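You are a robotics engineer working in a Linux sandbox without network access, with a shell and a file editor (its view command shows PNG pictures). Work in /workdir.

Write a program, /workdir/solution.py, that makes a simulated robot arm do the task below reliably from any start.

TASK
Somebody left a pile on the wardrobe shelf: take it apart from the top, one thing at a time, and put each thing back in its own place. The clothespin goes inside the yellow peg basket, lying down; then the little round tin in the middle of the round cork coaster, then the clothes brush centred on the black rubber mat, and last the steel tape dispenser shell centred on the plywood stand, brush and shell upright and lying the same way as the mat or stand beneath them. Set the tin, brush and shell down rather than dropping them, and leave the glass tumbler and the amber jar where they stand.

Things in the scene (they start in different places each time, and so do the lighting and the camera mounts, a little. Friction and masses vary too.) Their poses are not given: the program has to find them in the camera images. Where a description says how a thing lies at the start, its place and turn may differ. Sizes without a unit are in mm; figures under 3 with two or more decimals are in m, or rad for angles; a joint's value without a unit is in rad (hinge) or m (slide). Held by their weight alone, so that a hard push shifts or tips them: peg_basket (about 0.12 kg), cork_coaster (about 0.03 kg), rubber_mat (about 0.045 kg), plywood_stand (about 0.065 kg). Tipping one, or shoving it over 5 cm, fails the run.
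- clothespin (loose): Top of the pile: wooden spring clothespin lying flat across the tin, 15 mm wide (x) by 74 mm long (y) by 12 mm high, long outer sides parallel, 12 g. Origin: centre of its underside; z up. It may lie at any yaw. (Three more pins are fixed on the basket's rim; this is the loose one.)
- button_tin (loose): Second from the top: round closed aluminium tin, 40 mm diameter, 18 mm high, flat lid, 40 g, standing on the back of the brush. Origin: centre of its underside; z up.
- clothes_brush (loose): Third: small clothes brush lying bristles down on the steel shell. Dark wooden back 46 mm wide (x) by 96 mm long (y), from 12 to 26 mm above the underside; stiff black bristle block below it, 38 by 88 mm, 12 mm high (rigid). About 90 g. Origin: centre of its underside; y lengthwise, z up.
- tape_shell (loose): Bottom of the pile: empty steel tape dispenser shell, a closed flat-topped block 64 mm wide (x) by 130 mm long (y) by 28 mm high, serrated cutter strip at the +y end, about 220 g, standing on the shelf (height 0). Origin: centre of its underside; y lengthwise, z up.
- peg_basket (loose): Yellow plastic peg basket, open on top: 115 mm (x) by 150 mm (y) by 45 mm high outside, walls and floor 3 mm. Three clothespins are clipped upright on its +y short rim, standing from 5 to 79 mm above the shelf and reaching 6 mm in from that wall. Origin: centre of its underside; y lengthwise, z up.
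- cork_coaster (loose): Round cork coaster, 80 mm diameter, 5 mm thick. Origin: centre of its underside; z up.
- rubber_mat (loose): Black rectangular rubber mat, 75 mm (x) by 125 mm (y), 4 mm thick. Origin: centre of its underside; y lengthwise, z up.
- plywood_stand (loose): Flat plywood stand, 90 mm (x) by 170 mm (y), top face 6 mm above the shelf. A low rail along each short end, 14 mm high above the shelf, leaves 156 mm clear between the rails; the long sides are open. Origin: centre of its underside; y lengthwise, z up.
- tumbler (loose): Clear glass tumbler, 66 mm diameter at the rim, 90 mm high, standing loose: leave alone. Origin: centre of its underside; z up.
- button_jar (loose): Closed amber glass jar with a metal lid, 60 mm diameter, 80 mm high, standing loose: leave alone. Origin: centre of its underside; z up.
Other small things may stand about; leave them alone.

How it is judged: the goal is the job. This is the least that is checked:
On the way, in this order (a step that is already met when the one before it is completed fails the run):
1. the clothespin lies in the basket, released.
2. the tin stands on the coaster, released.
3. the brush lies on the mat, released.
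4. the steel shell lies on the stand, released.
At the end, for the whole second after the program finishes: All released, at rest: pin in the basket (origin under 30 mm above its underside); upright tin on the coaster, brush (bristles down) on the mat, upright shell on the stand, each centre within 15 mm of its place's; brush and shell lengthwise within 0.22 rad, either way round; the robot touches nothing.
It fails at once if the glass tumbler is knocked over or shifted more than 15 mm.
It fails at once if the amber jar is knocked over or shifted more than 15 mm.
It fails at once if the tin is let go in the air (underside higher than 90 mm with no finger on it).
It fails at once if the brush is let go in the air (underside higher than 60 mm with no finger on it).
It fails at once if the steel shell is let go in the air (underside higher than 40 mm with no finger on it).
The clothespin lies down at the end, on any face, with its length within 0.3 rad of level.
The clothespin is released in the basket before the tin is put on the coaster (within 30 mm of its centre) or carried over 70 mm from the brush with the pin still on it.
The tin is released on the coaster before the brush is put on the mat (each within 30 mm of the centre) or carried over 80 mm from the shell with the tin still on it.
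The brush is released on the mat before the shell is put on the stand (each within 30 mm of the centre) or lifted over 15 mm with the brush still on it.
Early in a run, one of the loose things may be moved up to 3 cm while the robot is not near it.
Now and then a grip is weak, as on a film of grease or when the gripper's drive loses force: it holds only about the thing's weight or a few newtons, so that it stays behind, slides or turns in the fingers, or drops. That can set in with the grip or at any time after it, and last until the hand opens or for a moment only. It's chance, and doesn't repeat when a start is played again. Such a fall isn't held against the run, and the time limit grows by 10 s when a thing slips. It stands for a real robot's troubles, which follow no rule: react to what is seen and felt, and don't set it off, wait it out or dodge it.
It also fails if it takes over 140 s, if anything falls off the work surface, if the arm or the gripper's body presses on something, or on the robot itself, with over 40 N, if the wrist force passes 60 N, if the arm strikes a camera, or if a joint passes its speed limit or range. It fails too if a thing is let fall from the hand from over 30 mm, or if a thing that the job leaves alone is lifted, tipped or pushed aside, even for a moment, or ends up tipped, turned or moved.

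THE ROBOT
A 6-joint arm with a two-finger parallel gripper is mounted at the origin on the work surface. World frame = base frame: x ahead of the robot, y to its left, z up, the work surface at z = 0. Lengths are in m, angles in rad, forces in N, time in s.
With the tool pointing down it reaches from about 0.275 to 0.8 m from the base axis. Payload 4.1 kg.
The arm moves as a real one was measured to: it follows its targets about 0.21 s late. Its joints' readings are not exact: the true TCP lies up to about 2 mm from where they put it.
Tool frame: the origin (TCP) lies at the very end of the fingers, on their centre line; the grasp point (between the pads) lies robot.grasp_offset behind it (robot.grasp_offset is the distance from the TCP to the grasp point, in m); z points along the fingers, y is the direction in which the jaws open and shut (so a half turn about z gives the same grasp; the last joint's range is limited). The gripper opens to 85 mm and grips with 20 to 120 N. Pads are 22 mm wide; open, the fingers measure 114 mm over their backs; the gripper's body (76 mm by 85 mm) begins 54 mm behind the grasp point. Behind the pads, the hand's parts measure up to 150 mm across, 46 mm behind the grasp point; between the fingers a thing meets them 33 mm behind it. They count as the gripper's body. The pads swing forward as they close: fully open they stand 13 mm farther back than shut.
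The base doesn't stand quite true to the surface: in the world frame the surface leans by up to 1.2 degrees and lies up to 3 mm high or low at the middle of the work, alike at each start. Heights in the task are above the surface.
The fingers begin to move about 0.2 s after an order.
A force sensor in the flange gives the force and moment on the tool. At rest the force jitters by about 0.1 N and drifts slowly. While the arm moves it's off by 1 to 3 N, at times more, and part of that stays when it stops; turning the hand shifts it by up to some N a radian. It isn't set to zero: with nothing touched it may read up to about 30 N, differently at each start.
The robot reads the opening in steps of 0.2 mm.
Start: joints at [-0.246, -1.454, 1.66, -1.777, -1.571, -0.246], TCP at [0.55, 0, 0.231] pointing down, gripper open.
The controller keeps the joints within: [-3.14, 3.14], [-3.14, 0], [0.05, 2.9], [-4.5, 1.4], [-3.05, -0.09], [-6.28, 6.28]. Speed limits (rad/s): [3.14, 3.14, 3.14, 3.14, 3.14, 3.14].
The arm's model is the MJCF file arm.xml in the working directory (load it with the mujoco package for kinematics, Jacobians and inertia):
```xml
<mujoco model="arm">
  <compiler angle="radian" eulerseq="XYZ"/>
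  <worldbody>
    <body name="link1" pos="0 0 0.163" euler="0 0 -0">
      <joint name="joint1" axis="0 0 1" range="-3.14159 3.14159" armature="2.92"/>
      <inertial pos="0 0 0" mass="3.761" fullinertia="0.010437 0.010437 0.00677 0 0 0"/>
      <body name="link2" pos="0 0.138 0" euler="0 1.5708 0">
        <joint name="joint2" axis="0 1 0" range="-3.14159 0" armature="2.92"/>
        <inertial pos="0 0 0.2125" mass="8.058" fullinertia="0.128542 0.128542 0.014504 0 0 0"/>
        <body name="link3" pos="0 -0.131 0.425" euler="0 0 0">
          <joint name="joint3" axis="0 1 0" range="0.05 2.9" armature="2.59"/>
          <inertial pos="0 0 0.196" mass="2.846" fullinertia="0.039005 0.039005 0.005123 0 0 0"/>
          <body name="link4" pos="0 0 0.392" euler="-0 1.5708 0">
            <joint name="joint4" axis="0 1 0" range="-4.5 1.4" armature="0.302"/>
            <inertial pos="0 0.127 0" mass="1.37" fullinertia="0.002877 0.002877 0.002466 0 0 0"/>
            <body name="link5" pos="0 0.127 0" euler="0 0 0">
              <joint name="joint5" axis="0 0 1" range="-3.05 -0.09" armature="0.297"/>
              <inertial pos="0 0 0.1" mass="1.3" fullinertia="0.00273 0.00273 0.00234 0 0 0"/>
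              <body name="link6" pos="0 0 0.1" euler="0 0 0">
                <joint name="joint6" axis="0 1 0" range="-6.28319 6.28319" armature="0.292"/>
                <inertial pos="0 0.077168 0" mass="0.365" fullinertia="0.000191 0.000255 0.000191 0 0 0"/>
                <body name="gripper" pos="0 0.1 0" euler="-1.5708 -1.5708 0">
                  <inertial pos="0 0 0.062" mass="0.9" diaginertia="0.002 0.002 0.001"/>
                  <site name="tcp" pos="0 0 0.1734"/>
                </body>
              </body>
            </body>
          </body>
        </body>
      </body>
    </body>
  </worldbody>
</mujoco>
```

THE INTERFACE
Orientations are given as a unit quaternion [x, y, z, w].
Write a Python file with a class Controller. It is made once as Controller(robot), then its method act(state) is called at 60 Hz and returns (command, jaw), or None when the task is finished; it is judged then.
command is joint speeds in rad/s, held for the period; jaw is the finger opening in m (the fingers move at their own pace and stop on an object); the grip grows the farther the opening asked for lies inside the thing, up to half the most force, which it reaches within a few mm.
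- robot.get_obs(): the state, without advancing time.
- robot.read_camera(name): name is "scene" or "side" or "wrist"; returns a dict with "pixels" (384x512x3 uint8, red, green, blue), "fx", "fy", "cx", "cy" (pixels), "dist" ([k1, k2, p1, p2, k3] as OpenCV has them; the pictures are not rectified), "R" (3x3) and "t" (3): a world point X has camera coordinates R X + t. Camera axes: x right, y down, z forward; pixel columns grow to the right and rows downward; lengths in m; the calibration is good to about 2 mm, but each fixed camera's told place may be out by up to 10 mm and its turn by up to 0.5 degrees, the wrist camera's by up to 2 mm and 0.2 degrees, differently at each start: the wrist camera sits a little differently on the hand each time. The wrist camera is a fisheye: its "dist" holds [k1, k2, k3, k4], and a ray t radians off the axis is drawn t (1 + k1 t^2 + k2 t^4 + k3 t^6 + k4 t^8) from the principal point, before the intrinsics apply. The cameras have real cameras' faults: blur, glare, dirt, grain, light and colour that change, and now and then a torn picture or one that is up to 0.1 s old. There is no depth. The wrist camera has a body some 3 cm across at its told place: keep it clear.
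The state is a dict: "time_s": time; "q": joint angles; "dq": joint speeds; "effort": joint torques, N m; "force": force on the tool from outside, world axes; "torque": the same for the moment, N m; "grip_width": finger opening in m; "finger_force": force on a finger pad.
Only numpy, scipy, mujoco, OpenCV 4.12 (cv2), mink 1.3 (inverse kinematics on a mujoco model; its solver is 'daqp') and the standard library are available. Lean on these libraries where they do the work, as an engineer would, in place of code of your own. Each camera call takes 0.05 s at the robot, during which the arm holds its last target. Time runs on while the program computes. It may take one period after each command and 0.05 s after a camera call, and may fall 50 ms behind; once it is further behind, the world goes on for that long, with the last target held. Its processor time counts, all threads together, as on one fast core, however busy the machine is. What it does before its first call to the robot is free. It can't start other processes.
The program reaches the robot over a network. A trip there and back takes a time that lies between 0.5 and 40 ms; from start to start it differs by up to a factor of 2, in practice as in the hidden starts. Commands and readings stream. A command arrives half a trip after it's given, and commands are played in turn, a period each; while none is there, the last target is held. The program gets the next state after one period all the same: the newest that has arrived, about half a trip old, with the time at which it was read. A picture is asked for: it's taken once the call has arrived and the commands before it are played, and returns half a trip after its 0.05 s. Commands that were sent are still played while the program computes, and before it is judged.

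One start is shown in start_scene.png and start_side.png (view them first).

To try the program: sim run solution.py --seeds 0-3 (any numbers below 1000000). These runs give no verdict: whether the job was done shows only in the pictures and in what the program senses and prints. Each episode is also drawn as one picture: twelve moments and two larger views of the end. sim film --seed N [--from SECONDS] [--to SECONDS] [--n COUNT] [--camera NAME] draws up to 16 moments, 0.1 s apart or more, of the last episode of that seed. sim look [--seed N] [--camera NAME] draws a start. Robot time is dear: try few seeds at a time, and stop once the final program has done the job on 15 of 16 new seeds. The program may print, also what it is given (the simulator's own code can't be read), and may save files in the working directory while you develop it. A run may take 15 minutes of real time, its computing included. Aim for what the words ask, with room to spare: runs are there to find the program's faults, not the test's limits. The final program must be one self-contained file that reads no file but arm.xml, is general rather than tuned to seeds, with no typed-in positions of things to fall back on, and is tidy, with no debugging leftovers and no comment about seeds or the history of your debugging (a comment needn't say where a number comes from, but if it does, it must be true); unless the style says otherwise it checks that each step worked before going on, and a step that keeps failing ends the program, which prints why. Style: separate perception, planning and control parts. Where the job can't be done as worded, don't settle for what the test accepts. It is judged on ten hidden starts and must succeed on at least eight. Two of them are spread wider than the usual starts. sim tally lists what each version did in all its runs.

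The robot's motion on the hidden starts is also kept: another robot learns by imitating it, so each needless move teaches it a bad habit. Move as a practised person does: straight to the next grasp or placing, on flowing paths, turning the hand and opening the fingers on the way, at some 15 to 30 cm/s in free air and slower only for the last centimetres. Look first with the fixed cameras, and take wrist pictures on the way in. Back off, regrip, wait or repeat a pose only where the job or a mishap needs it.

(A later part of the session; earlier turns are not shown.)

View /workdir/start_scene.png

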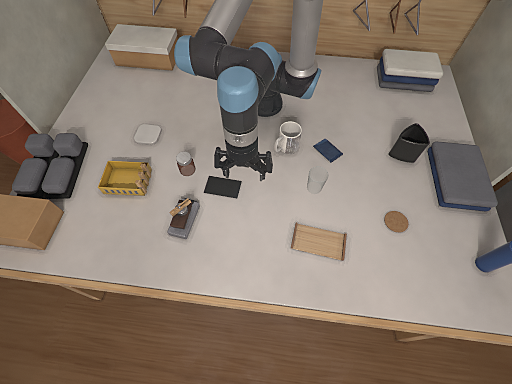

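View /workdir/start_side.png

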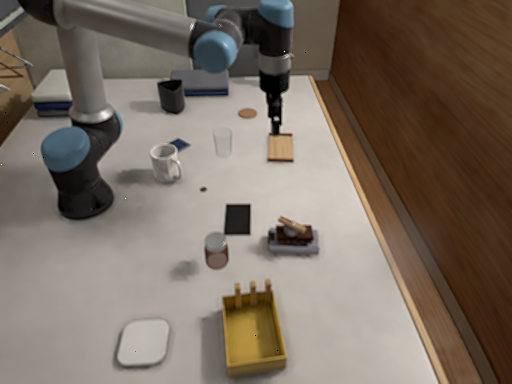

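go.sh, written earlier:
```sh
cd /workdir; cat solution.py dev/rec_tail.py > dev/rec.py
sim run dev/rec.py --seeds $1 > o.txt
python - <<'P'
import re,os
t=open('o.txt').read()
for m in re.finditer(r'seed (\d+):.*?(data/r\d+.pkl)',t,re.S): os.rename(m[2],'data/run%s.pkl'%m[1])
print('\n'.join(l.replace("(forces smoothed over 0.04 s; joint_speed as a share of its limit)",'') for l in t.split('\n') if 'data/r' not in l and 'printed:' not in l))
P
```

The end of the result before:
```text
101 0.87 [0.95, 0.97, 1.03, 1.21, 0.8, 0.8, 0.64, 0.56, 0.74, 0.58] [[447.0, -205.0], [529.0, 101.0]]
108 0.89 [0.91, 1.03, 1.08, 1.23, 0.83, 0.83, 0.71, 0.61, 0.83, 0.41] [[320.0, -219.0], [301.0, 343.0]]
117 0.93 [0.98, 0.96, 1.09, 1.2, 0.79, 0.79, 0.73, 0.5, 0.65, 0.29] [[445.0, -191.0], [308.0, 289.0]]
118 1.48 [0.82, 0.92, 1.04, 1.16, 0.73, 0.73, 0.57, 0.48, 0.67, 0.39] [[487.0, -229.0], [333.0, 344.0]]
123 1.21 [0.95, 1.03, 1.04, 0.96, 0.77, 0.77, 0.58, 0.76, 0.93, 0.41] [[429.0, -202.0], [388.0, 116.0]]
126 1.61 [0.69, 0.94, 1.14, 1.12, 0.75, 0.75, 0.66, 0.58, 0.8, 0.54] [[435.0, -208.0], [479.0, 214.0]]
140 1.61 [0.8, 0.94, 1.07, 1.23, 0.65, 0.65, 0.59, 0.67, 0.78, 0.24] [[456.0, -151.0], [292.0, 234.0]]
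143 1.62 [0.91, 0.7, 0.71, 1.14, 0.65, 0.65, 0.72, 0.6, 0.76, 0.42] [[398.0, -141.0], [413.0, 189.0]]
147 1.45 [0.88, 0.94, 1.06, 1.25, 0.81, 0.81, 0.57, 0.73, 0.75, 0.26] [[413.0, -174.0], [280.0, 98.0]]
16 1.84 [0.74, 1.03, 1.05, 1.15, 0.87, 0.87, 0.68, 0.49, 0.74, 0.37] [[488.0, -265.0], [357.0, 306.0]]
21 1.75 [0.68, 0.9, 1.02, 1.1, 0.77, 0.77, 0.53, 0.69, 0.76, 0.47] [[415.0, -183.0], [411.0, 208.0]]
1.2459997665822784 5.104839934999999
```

```bash
cd /workdir; export OMP_NUM_THREADS=1; cat >> dev/rec_tail.py <<'E'
    def report(s, text):
        for n in PILE:
            if text == f'the {n} is in its place':
                a, b = s.things[n], s.things[PLACES[n]]
                text = f'{n} ok {np.linalg.norm(a.pose[:2]-b.pose[:2])*1e3:.1f}mm' + ('' if n in ('pin', 'tin') else f' {wrap(a.pose[2]-b.pose[2]):.2f}')
                print(f"[{s.arm.state['time_s']:.0f}s {text}]", end=' '); return
        print(); super().report(text)
_br, _sd = Arm.brake, Arm.set_down
def _b(s, r): print(f"<BRAKE {s.state['time_s']:.1f}>", end=' '); yield from _br(s, r)
def _s(s, level, until=never):
    g0 = s.reference[2]-level
    r = yield from _sd(s, level, until)
    g = s.reference[2]-level
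    if g0 > .002 or abs(g) > .0012: print(f"<SETDOWN {s.state['time_s']:.1f} from {g0*1e3:.1f} to {g*1e3:.1f}>", end=' ')
    return r
Arm.brake, Arm.set_down = _b, _s
E
sed -i "s/'printed:' not in l/'printed:' not in l and 'drawn' not in l/" dev/go.sh
bash dev/go.sh 32,129,131,146,128,109,143,117
```

```text
seed 32: ran (33.68 s, 0.44 s of it while the program computed)
  peaks : {'wrist_N': 9.77, 'joint_speed': 0.49}
    [7s pin ok 1.0mm] [14s tin ok 1.0mm] 
      17.5 s  the grip on the brush is weak
    <BRAKE 17.5> [24s brush ok 1.4mm 0.02] [32s shell ok 2.5mm 0.00] 
seed 129: ran (27.23 s, 0.88 s of it while the program computed)
  peaks : {'wrist_N': 10.68, 'joint_speed': 0.51}
    [7s pin ok 0.2mm] [13s tin ok 0.4mm] [19s brush ok 1.6mm -0.00] [25s shell ok 0.6mm -0.04] 
seed 131: ran (24.78 s, 0.51 s of it while the program computed)
  peaks : {'wrist_N': 10.26, 'joint_speed': 0.34}
    [6s pin ok 0.2mm] [11s tin ok 1.5mm] [16s brush ok 2.4mm 0.00] [23s shell ok 0.8mm -0.01] 
seed 146: ran (39.56 s, 2.42 s of it while the program computed)
  peaks : {'wrist_N': 14.26, 'joint_speed': 0.27}
    <SETDOWN 11.3 from 13.0 to -0.2> [12s pin ok 7.5mm] <BRAKE 14.9> [21s tin ok 1.1mm] [30s brush ok 3.2mm -0.00] [37s shell ok 2.8mm 0.05] 
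seed 128: ran (29.36 s, 1.58 s of it while the program computed)
  peaks : {'wrist_N': 12.1, 'joint_speed': 0.4}
    [7s pin ok 1.6mm] [13s tin ok 0.9mm] [20s brush ok 1.7mm 0.01] <BRAKE 25.5> [27s shell ok 2.3mm 0.00] 
seed 109: ran (28.52 s, 1.12 s of it while the program computed)
  peaks : {'wrist_N': 8.14, 'joint_speed': 0.48}
    [6s pin ok 0.4mm] [12s tin ok 1.6mm] [19s brush ok 2.0mm 0.00] [26s shell ok 0.9mm -0.01] 
seed 143: ran (28.21 s, 0.99 s of it while the program computed)
  peaks : {'wrist_N': 11.29, 'joint_speed': 0.45}
    <BRAKE 2.3> [7s pin ok 1.4mm] [13s tin ok 0.7mm] <BRAKE 15.2> [20s brush ok 1.6mm 0.00] [26s shell ok 3.3mm 0.02] 
seed 117: ran (25.16 s, 0.57 s of it while the program computed)
  peaks : {'wrist_N': 16.28, 'joint_speed': 0.35}
    [5s pin ok 0.4mm] [10s tin ok 1.4mm] [16s brush ok 3.1mm 0.02] [23s shell ok 2.3mm -0.01] 
8 run
```

```bash
cd /workdir; export OMP_NUM_THREADS=1; f(){ python dev/an.py $@ | grep -v ' sc '; echo; }; f 143 0 4; cp pics/m0.png pics/a1.png; f 143 14 17;cp pics/m0.png pics/a2.png; f 128 23 28;cp pics/m0.png pics/a3.png; f 146 4 17; python -c "
import cv2,numpy as np
I=[cv2.imread('pics/%s.png'%n) for n in('a1','a2','a3','m0')];W=max(i.shape[1] for i in I)
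cv2.imwrite('pics/m0.png',np.vstack([np.pad(i,((0,0),(0,W-i.shape[1]),(0,0))) for i in I]))"
```

View /workdir/pics/m0.png

```text
  1.9 pin     wr q0.31 s1.00 f0.33 [ 545.9 -164.6] 0.380 d [-11.1  30.9  14.4] b0.072
  2.3 pin     wr q0.40 s1.00 f0.33 [ 562.4 -174.2] -0.451 d [  5.4  21.3 -32.9] b0.072
  2.7 pin     wr q0.68 s1.00 f0.33 [ 545.4 -196.4] 0.127 d [-11.5  -0.9   0. ] b0.072
  3.7 pin     wr q0.44 s0.50 f0.21 [ 546.  -196.9] 0.127 d [ 0.5 -0.5  0. ] b0.072

 14.9 brush   wr q0.70 s0.34 f0.17 [ 538.3 -187.6] -0.622 d [3.7 8.5 0. ] b0.028
 15.2 brush   wr q1.15 s0.75 f0.27 [ 542.  -194.3] -0.661 d [ 3.8 -6.8 -2.2] b0.028
 15.7 brush   wr q1.10 s0.94 f0.31 [ 544.3 -196.6] -0.639 d [ 2.3 -2.3  1.2] b0.028
 16.8 brush   wr q1.22 s0.40 f0.17 [ 544.3 -197.1] 2.503 d [ 0.  -0.5  0. ] b0.028

 23.4 shell   wr q1.36 s0.42 f0.17 [696.6 -92.3] 2.372 d [ 0.5 -0.5  0. ] b0.000
 25.1 shell   GRIP q1.49 -1.0 (1.36, 0.0) 0.001
 25.1 stand   wr q1.03 s0.27 f0.04 [ 448.6 -319.5] 1.344 d [-2.9  8.6  0. ] b0.000
 25.5 shell   GRIP q1.68 -1.0 (1.36, 0.0) 0.001
 25.5 stand   wr q1.00 s0.41 f0.17 [ 449.3 -320.6] 1.344 d [-2.1  7.5  0. ] b0.000
 25.9 shell   GRIP q1.70 -0.0 (1.36, 0.0) 0.001
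 25.9 stand   wr q1.04 s0.40 f0.17 [ 450.1 -320.1] 1.344 d [0.8 0.5 0. ] b0.000
 27.2 shell   wr q1.62 s0.54 f0.17 [ 452.4 -320.2] 1.344 d [2.3 0.  0. ] b0.006
 27.2 stand   wr q1.00 s0.35 f0.17 [ 450.1 -320.1] 1.344 d [0. 0. 0.] b0.000

  4.3 pin     wr q0.93 s0.56 f0.17 [427.  448.9] -0.233 d [ 10.2 -13.3  -1.3] b0.072
  4.6 pin     wr q1.01 s0.45 f0.17 [423.1 448.3] -0.142 d [-3.9 -0.6  5.2] b0.072
  5.5 pin     wr q0.55 s0.51 f0.20 [422.6 447.3] -0.142 d [-0.5 -1.   0. ] b0.072
  8.8 pin     GRIP q-0.05 -1.0 (0.55, 0.0) 0.001
  8.8 pin     GRIP q0.24 -3.4 (0.55, 0.0) 0.016
  8.8 basket  wr q1.24 s0.67 f0.17 [ 545.  -300.8] 1.683 d [-0.5  0.5 -0.5] b0.000
  9.1 pin     GRIP q0.06 -1.0 (0.55, 0.012) 0.001
  9.1 pin     GRIP q0.46 -2.4 (0.55, 0.012) 0.016
  9.1 basket  wr q1.18 s0.77 f0.21 [ 545.  -300.8] 1.683 d [0. 0. 0.] b0.000
 11.6 pin     wr q0.64 s0.86 f0.33 [ 540.4 -294.9] -1.062 d [-4.7  6.  -0.2] b0.003
 14.6 tin     wr q0.50 s0.00 f0.00 [416.8 453.3] -0.211 d [-6.3  5.   0. ] b0.054
 14.9 tin     wr q1.03 s1.00 f0.50 [415.8 454.9] -0.211 d [-7.2  6.6  0. ] b0.054
 15.4 tin     wr q1.09 s1.00 f0.50 [415.3 455.9] -0.211 d [-0.5  1.   0. ] b0.054
 16.4 tin     wr q1.05 s0.67 f0.23 [412.9 453.9] -1.058 d [-2.5 -2.   0. ] b0.054
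```

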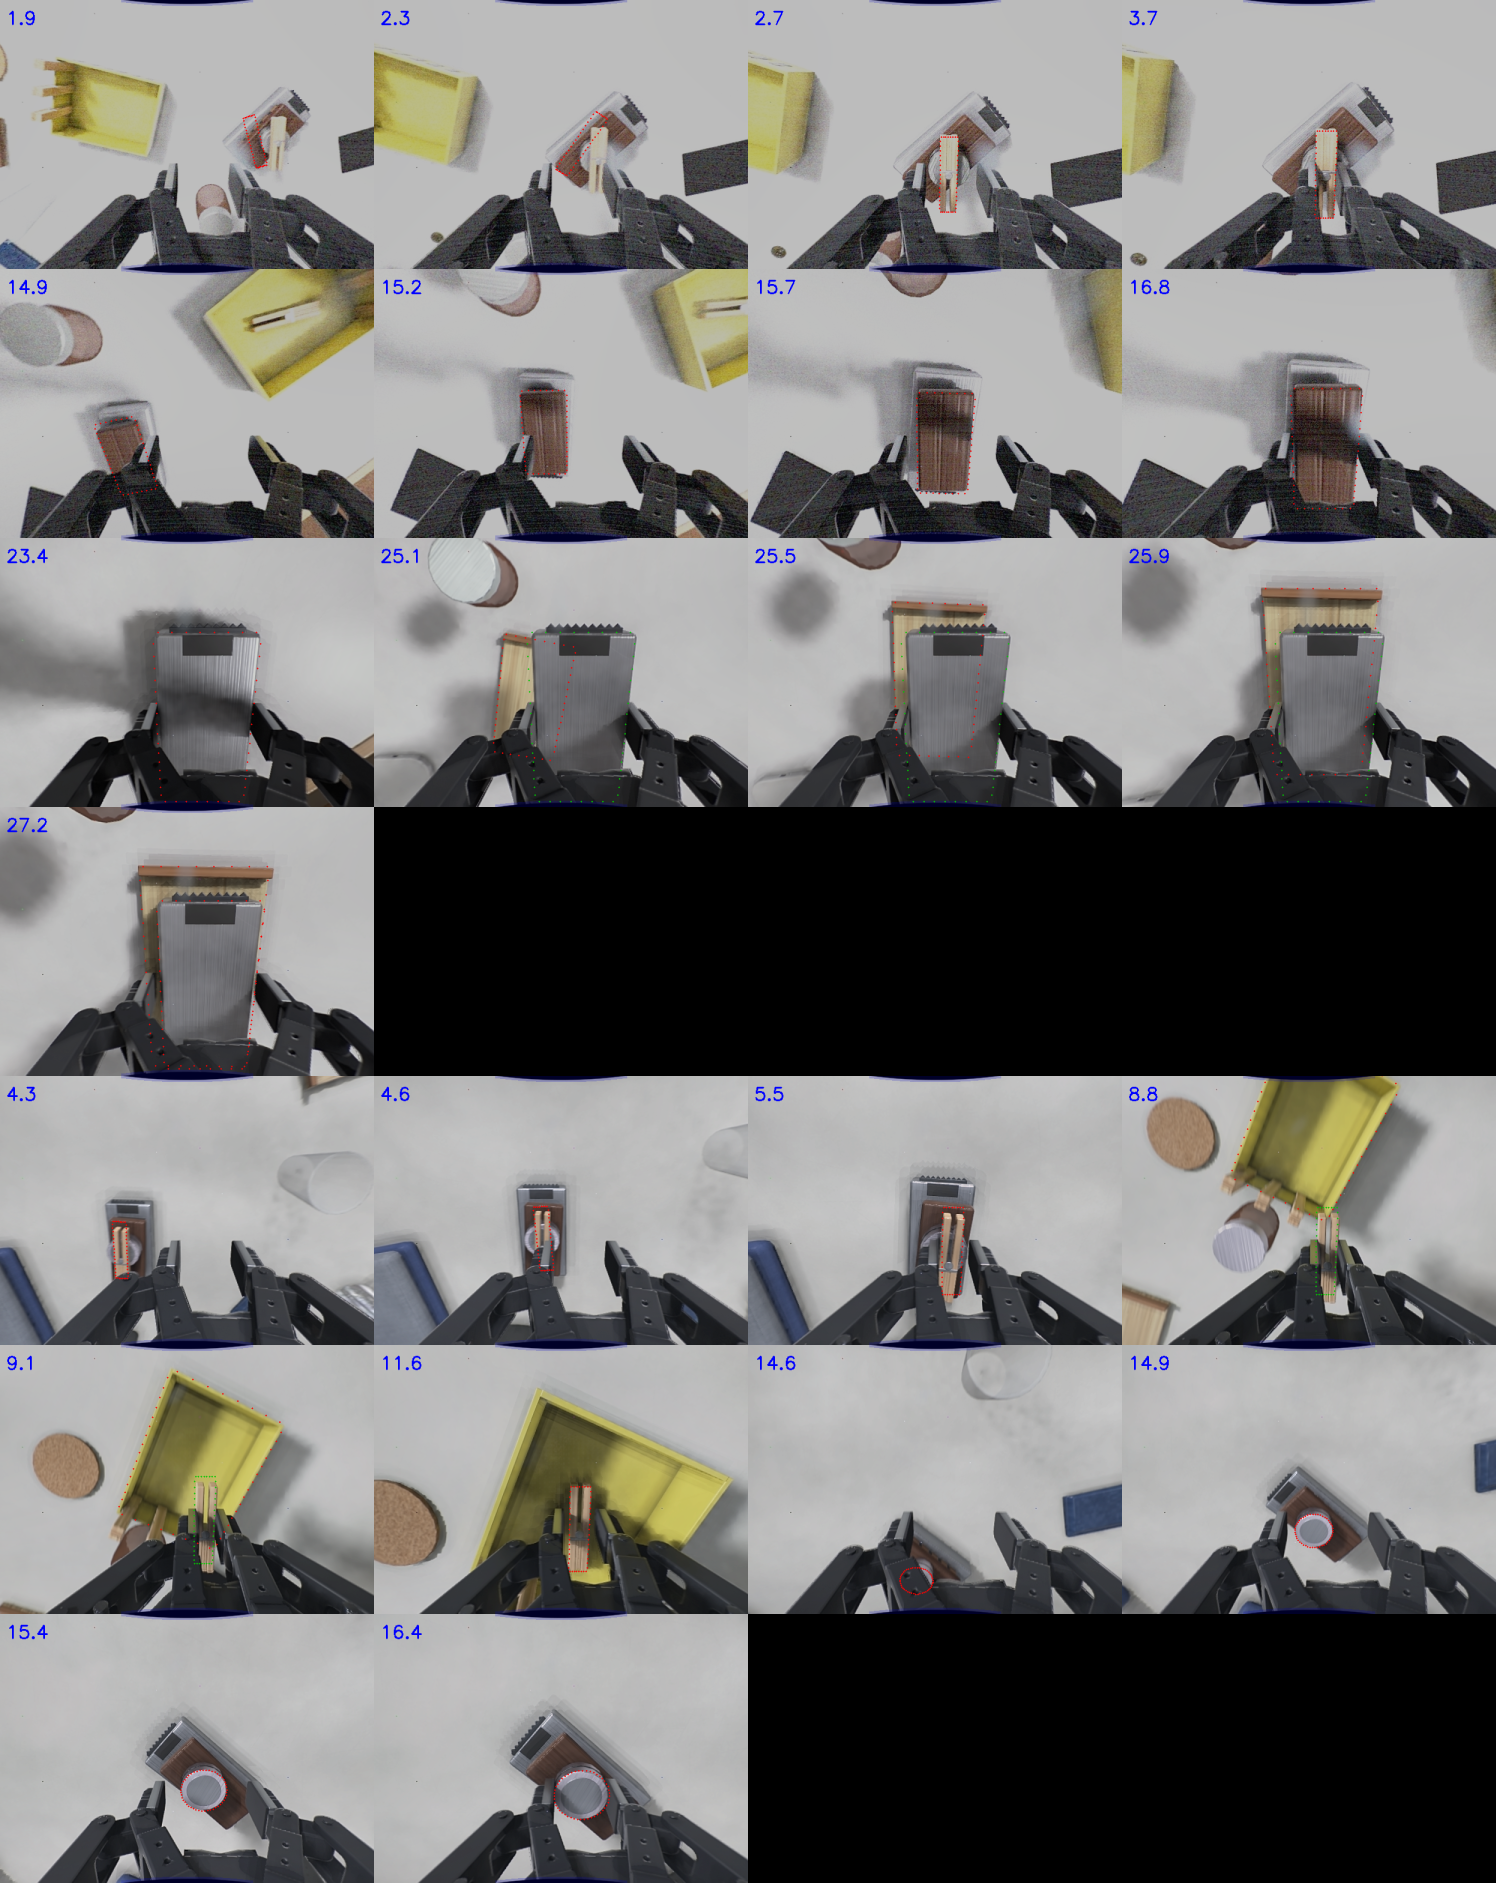

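```bash
cd /workdir; export OMP_NUM_THREADS=1; cat > dev/t9.py <<'E'
exec(open('dev/an.py').read().split('if __name__')[0])
import glob,re
rows=[]
for fn in sorted(glob.glob('data/run*.pkl')):
    s=re.findall(r'\d+',fn)[0];L,SH,F=load(s)
    F=[f for f in F if 'pose' in f and SH[f['shot']][0]=='wrist' and f['reach'] in(.045,.025,.004,.02)]
    for i,f in enumerate(F):
        if f['reach'] not in(.045,.025) or f['q']<.75 or f['fixed']<.1: continue
        ref=[g for g in F[i:i+4] if g['name']==f['name'] and g['reach'] in(.004,.02) and g['q']>.7]
        if not ref: continue
        st=SH[f['shot']][1];v=(K.hand(st['q']+st['dq']*.01)-K.hand(st['q']))[:3,3]/.01
        e=f['pose'][:2]-ref[0]['pose'][:2]
        rows.append((np.linalg.norm(e)*1e3,s,round(st['time_s'],1),f['name'],f['reach'],(e*1e3).round(1).tolist(),v.round(2).tolist(),round(f['q'],2),round(f['seen'],2)))
rows.sort(reverse=True);print(len(rows),np.percentile([r[0] for r in rows],[50,90,99]))
for r in rows[:16]:print(r)
E
python dev/t9.py
```

```text
254 [ 1.4171868   3.14418321 17.8889898 ]
(np.float64(22.803332775905503), '34', 13.9, 'brush', 0.045, [-16.0, -16.3], [0.14, 0.23, -0.0], 0.8, 0.68)
(np.float64(21.456015048337647), '6', 20.1, 'brush', 0.045, [0.5, 21.5], [0.01, -0.28, -0.0], 1.02, 0.69)
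(np.float64(19.309772462575996), '6', 25.9, 'shell', 0.045, [1.1, 19.3], [-0.11, -0.23, -0.0], 0.98, 0.58)
(np.float64(16.629050456886137), '35', 19.0, 'brush', 0.045, [16.4, -2.5], [-0.16, -0.18, -0.0], 1.02, 0.67)
(np.float64(5.4529082683278425), '8', 2.2, 'pin', 0.045, [5.4, -1.0], [-0.02, -0.27, -0.08], 0.79, 0.54)
(np.float64(5.101260230613532), '14', 1.9, 'pin', 0.045, [1.8, 4.8], [0.0, -0.19, -0.12], 0.95, 0.67)
(np.float64(4.6268012300942365), '6', 26.2, 'shell', 0.025, [-1.9, -4.2], [-0.08, -0.11, -0.17], 1.1, 0.95)
(np.float64(4.472317969117533), '31', 23.1, 'brush', 0.025, [-4.0, 2.0], [-0.05, -0.19, -0.1], 1.16, 0.79)
(np.float64(4.299232246647513), '109', 6.8, 'tin', 0.045, [-2.5, 3.5], [-0.06, 0.24, 0.1], 0.91, 1.0)
(np.float64(4.272350631616857), '30', 17.4, 'brush', 0.045, [-1.5, -4.0], [-0.06, 0.19, -0.1], 1.09, 0.85)
(np.float64(4.0257456571349985), '32', 15.9, 'brush', 0.045, [4.0, -0.5], [0.13, 0.21, -0.0], 1.15, 1.0)
(np.float64(4.023463048730391), '128', 8.4, 'tin', 0.045, [-4.0, 0.0], [0.26, -0.11, -0.0], 1.04, 0.73)
(np.float64(3.809937505185254), '8', 21.8, 'brush', 0.045, [-1.5, 3.5], [-0.0, -0.21, -0.1], 1.16, 0.91)
(np.float64(3.6282998234826134), '143', 15.2, 'brush', 0.025, [-2.3, 2.8], [-0.05, -0.18, -0.1], 1.15, 0.75)
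(np.float64(3.6033389749948666), '109', 7.2, 'tin', 0.025, [-3.0, 2.0], [-0.04, 0.21, -0.08], 1.09, 1.0)
(np.float64(3.546281873579026), '14', 12.9, 'brush', 0.025, [-2.5, 2.5], [-0.0, -0.2, -0.1], 1.05, 1.0)
```

```bash
cd /workdir; export OMP_NUM_THREADS=1; f(){ python dev/an.py $@ | grep -v ' sc '; echo; }; f 34 13.5 16; cp pics/m0.png pics/a1.png; f 6 19.9 22;cp pics/m0.png pics/a2.png; f 6 25.5 27.5;cp pics/m0.png pics/a3.png; f 35 18.5 21; python -c "
import cv2,numpy as np
I=[cv2.imread('pics/%s.png'%n) for n in('a1','a2','a3','m0')];W=max(i.shape[1] for i in I)
cv2.imwrite('pics/m0.png',np.vstack([np.pad(i,((0,0),(0,W-i.shape[1]),(0,0))) for i in I]))"
```

View /workdir/pics/m0.png

```text
 13.9 brush   wr q0.80 s0.68 f0.17 [647.7 234.8] 0.744 d [-3.5  2.7  0. ] b0.028
 14.3 brush   wr q1.06 s1.00 f0.33 [665.5 251. ] 0.731 d [17.8 16.3 -0.7] b0.028
 14.7 brush   wr q1.18 s1.00 f0.33 [664.7 251.5] 0.731 d [-0.8  0.5  0. ] b0.028
 15.8 brush   wr q1.34 s0.40 f0.17 [663.7 251.1] 0.731 d [-1.  -0.5  0. ] b0.028

 20.1 brush   wr q1.02 s0.69 f0.17 [ 564.4 -307. ] 1.431 d [ 1.9 24.8  0. ] b0.028
 20.4 brush   wr q1.08 s1.00 f0.33 [ 562.4 -326.7] 1.431 d [ -2.  -19.7   0. ] b0.028
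 20.9 brush   wr q1.21 s0.77 f0.17 [ 562.4 -329.9] 1.431 d [ 0.  -3.2  0. ] b0.028

 25.9 shell   wr q0.98 s0.58 f0.17 [ 563.6 -303.9] 1.441 d [-0.8 11.7  0.6] b0.000
 26.2 shell   wr q1.10 s0.95 f0.31 [ 560.6 -327.4] 1.431 d [ -3.  -23.5  -0.5] b0.000
 26.8 shell   wr q0.94 s0.71 f0.17 [ 562.  -320.6] 1.441 d [1.4 6.7 0.6] b0.000

 19.0 brush   wr q1.02 s0.67 f0.17 [ 460.7 -424.4] -0.305 d [16.6 -1.9 -2.4] b0.028
 19.3 brush   wr q1.12 s0.85 f0.33 [ 444.5 -421.1] -0.305 d [-16.2   3.2   0. ] b0.028
 19.8 brush   wr q1.13 s1.00 f0.33 [ 446.8 -422.4] -0.292 d [ 2.3 -1.3  0.8] b0.028
 20.8 brush   wr q1.23 s0.40 f0.17 [ 444.3 -421.9] -0.292 d [-2.5  0.5  0. ] b0.028
```

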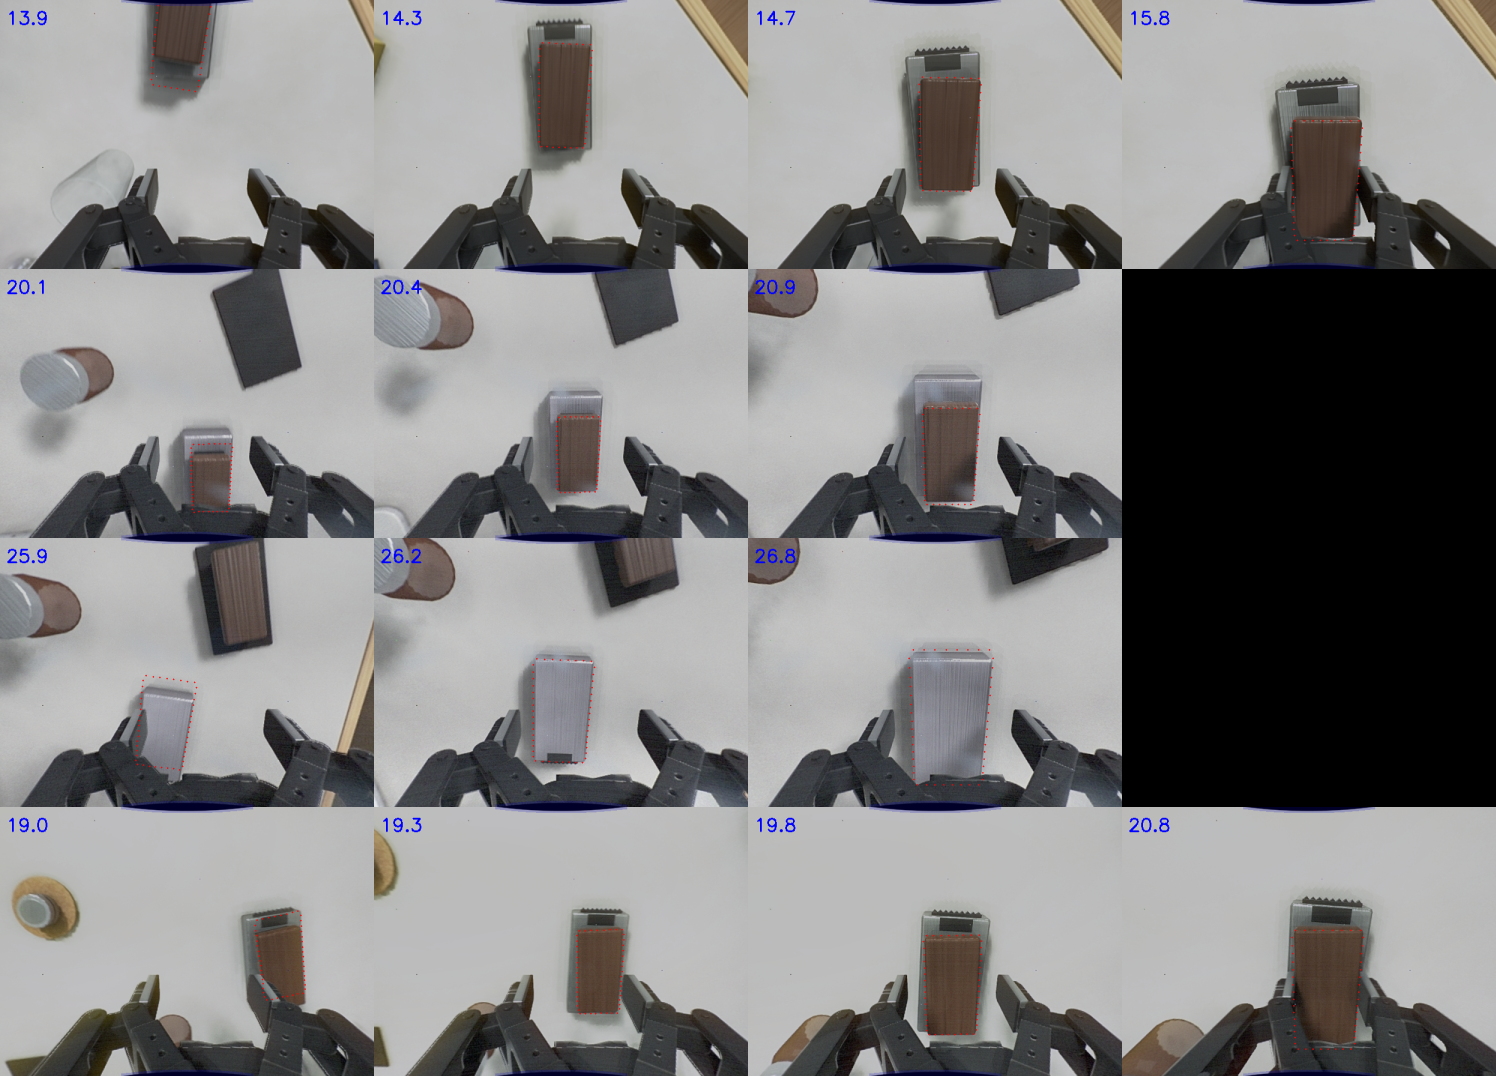

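```bash
cd /workdir; export OMP_NUM_THREADS=1; cat > dev/t10.py <<'E'
exec(open('dev/t7.py').read().split('if __name__==')[0])
import glob,re
from multiprocessing import Pool
def one(s):
    L,SH,F0=load(s);rows=[];rng=np.random.default_rng(s)
    F=[f for f in F0 if 'pose' in f and SH[f['shot']][0]=='wrist' and f['reach'] in(.045,.025,.004,.02)]
    r=R({'wrist':SH[2][2]});e=Eyes(r,K);e.look('wrist',SH[2][1])
    for i,f in enumerate(F):
        if f['reach'] not in(.045,.025): continue
        ref=[g for g in F[i:i+4] if g['name']==f['name'] and g['reach'] in(.004,.02) and g['q']>.4]
        if f['name']=='basket': ref=[g for g in F[i:i+3] if g['name']=='basket'][-1:]
        if not ref: continue
        n,st,sh,k=SH[f['shot']];r.d={'wrist':sh};v,h=e.look('wrist',st)
        G=[g for g in F0 if g['shot']==f['shot'] and 'grip' in g]
        if G: v.hide([transform(h,SHAPES[G[0]['name']].hull()+G[0]['was'][0])])
        for d in (.003,.012,.032):
            a=rng.uniform(0,7);p=ref[0]['pose']+[d*np.cos(a),d*np.sin(a),rng.normal()*.03]
            e.things.clear();e.things[f['name']]=Thing(SHAPES[f['name']],p,f['base'])
            for o in PILE: e.things.setdefault(o,Thing(SHAPES[o],np.array([9.,9,0])))
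            ok=e.track(v,f['name'],.045,.4 if f['name'] in PILE else .2)
            rows.append((f['name'],f['reach'],d,ok,np.linalg.norm(e.things[f['name']].pose[:2]-ref[0]['pose'][:2])*1e3,s,round(st['time_s'],1)))
    return rows
seeds=[int(re.findall(r'\d+',fn)[0]) for fn in glob.glob('data/run*.pkl')]
with Pool(4) as p: rows=sum(p.map(one,seeds),[])
for n in PILE+tuple(PLACES.values()):
    o=n.ljust(8)
    for d in(.003,.012,.032):
        x=[r for r in rows if r[0]==n and r[2]==d];g=[r[4] for r in x if r[3]]
        o+=' | n%d miss %2d bad %2d p90 %.1f'%(len(x),len(x)-len(g),sum(e>7 for e in g),np.percentile(g,90))
    print(o)
print([(r[0],r[5],r[6],r[2],round(r[4])) for r in rows if r[3] and r[4]>7])
E
python dev/t10.py
python - <<'E'
import sys,re;sys.path.insert(0,'dev');from ed import edit
s=open('solution.py').read()
def between(a,b): i=s.index(a);return s[i:s.index(b,i)]
edit(
("            n = count // 3 if along[0] else count // 6\n","            n = count // 4 + (1 if along[0] else -1) * round(count / 12 * (1 - self.width / self.length) ** 4)\n"),
("        self.pyramid = self._pyramid(picture / self._shelf_colour(picture))\n",
"""        shelf = self._shelf_colour(picture)
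        picture /= shelf
        if np.median(shelf[::8, ::8]) > 240:  # an overexposed picture is washed out
            picture *= picture
        self.pyramid = self._pyramid(picture)
"""),
("""        return (view.match(shape, np.r_[centre, guess.base], turn(yaw), shifts, step)
                - pull * np.linalg.norm(positions - guess.pose[:2], axis=1))""",
"""        return (view.match(shape, np.r_[centre, guess.base], turn(yaw), shifts, step)
                - pull * np.minimum(np.linalg.norm(positions - guess.pose[:2], axis=1), 0.015))"""),
("`pull` is the cost per metre from it.","`pull` holds it to the guess."),
("reach, swing, pull=2.0):","reach, swing, pull=5.0):"),
)
E
python dev/t10.py
```

```text
pin      | n50 miss  3 bad  0 p90 3.8 | n50 miss  3 bad  0 p90 3.6 | n50 miss  5 bad  0 p90 3.9
tin      | n48 miss  8 bad  0 p90 3.2 | n48 miss  8 bad  1 p90 3.7 | n48 miss 14 bad  0 p90 3.4
brush    | n54 miss  4 bad  5 p90 5.3 | n54 miss  6 bad  5 p90 6.2 | n54 miss  7 bad  7 p90 15.4
shell    | n47 miss  0 bad  1 p90 2.8 | n47 miss  0 bad  1 p90 3.0 | n47 miss  0 bad  2 p90 3.1
basket   | n47 miss  0 bad  3 p90 3.6 | n47 miss  1 bad  3 p90 3.3 | n47 miss  3 bad  4 p90 6.5
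coaster  | n46 miss  3 bad  0 p90 1.7 | n46 miss  4 bad  0 p90 1.8 | n46 miss  8 bad  0 p90 1.8
mat      | n46 miss  3 bad  0 p90 2.4 | n46 miss  8 bad  0 p90 2.8 | n46 miss 12 bad  0 p90 2.4
stand    | n47 miss 15 bad  0 p90 3.8 | n47 miss 21 bad  1 p90 4.2 | n47 miss 24 bad  2 p90 4.7
[('basket', 4, 9.1, 0.032, 13), ('brush', 4, 18.4, 0.003, 12), ('brush', 4, 18.4, 0.012, 14), ('brush', 4, 18.4, 0.032, 14), ('stand', 30, 28.4, 0.032, 10), ('stand', 129, 23.5, 0.012, 8), ('basket', 128, 5.2, 0.003, 12), ('basket', 128, 5.6, 0.003, 7), ('basket', 128, 5.6, 0.012, 7), ('basket', 128, 5.6, 0.032, 7), ('brush', 128, 14.4, 0.032, 18), ('brush', 35, 19.0, 0.003, 19), ('brush', 35, 19.0, 0.012, 19), ('brush', 35, 19.0, 0.032, 19), ('brush', 36, 14.9, 0.012, 12), ('brush', 36, 14.9, 0.032, 11), ('tin', 143, 8.0, 0.012, 7), ('basket', 3, 4.6, 0.003, 7), ('basket', 3, 4.6, 0.012, 7), ('basket', 3, 4.6, 0.032, 13), ('brush', 33, 13.4, 0.003, 13), ('brush', 33, 13.4, 0.032, 32), ('brush', 34, 13.9, 0.003, 10), ('brush', 34, 13.9, 0.012, 10), ('brush', 34, 13.9, 0.032, 28), ('basket', 14, 4.2, 0.012, 12), ('basket', 14, 4.2, 0.032, 15), ('shell', 14, 21.4, 0.032, 18), ('stand', 14, 25.1, 0.032, 7), ('brush', 6, 20.1, 0.003, 21), ('brush', 6, 20.1, 0.012, 28), ('brush', 6, 20.1, 0.032, 29), ('shell', 6, 25.9, 0.003, 19), ('shell', 6, 25.9, 0.012, 19), ('shell', 6, 25.9, 0.032, 19)]
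pin      | n50 miss  3 bad  1 p90 3.6 | n50 miss  3 bad  1 p90 3.6 | n50 miss  5 bad  1 p90 3.4
tin      | n48 miss  8 bad  0 p90 3.2 | n48 miss 10 bad  0 p90 3.4 | n48 miss 14 bad  0 p90 3.4
brush    | n54 miss  3 bad  2 p90 3.9 | n54 miss  6 bad  8 p90 18.6 | n54 miss  4 bad 11 p90 27.0
shell    | n47 miss  0 bad  0 p90 2.8 | n47 miss  0 bad  1 p90 3.1 | n47 miss  0 bad  2 p90 3.1
basket   | n47 miss  0 bad  4 p90 4.6 | n47 miss  2 bad  3 p90 5.6 | n47 miss  5 bad  5 p90 7.0
coaster  | n46 miss  3 bad  0 p90 1.7 | n46 miss  4 bad  0 p90 1.9 | n46 miss  8 bad  0 p90 1.7
mat      | n46 miss  4 bad  0 p90 2.2 | n46 miss  7 bad  0 p90 2.4 | n46 miss 11 bad  0 p90 2.4
stand    | n47 miss 16 bad  0 p90 3.8 | n47 miss 18 bad  1 p90 4.7 | n47 miss 27 bad  1 p90 3.1
[('brush', 4, 18.4, 0.003, 9), ('brush', 4, 18.4, 0.012, 14), ('brush', 4, 18.4, 0.032, 9), ('stand', 30, 28.4, 0.012, 10), ('stand', 30, 28.4, 0.032, 10), ('basket', 128, 5.2, 0.003, 12), ('basket', 128, 5.2, 0.032, 13), ('basket', 128, 5.6, 0.003, 7), ('basket', 128, 5.6, 0.012, 7), ('basket', 128, 5.6, 0.032, 7), ('brush', 128, 14.4, 0.012, 18), ('brush', 128, 14.4, 0.032, 32), ('brush', 146, 24.1, 0.032, 25), ('brush', 35, 19.0, 0.012, 19), ('brush', 35, 19.0, 0.032, 19), ('basket', 3, 4.6, 0.003, 7), ('basket', 3, 4.6, 0.012, 8), ('basket', 3, 4.6, 0.032, 8), ('basket', 3, 4.9, 0.003, 9), ('basket', 3, 4.9, 0.032, 9), ('brush', 33, 13.4, 0.032, 33), ('brush', 117, 11.8, 0.003, 27), ('brush', 117, 11.8, 0.012, 27), ('brush', 117, 11.8, 0.032, 27), ('basket', 34, 4.9, 0.012, 7), ('basket', 34, 4.9, 0.032, 12), ('brush', 34, 13.9, 0.012, 10), ('brush', 34, 13.9, 0.032, 32), ('brush', 8, 21.4, 0.032, 32), ('brush', 1, 13.0, 0.012, 27), ('brush', 1, 13.0, 0.032, 27), ('pin', 14, 1.9, 0.003, 8), ('pin', 14, 1.9, 0.012, 8), ('pin', 14, 1.9, 0.032, 12), ('brush', 14, 12.5, 0.012, 29), ('brush', 14, 12.5, 0.032, 28), ('shell', 14, 21.4, 0.032, 21), ('brush', 6, 20.1, 0.012, 25), ('brush', 6, 20.1, 0.032, 24), ('shell',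 6, 25.9, 0.012, 20), ('shell', 6, 25.9, 0.032, 19)]
```

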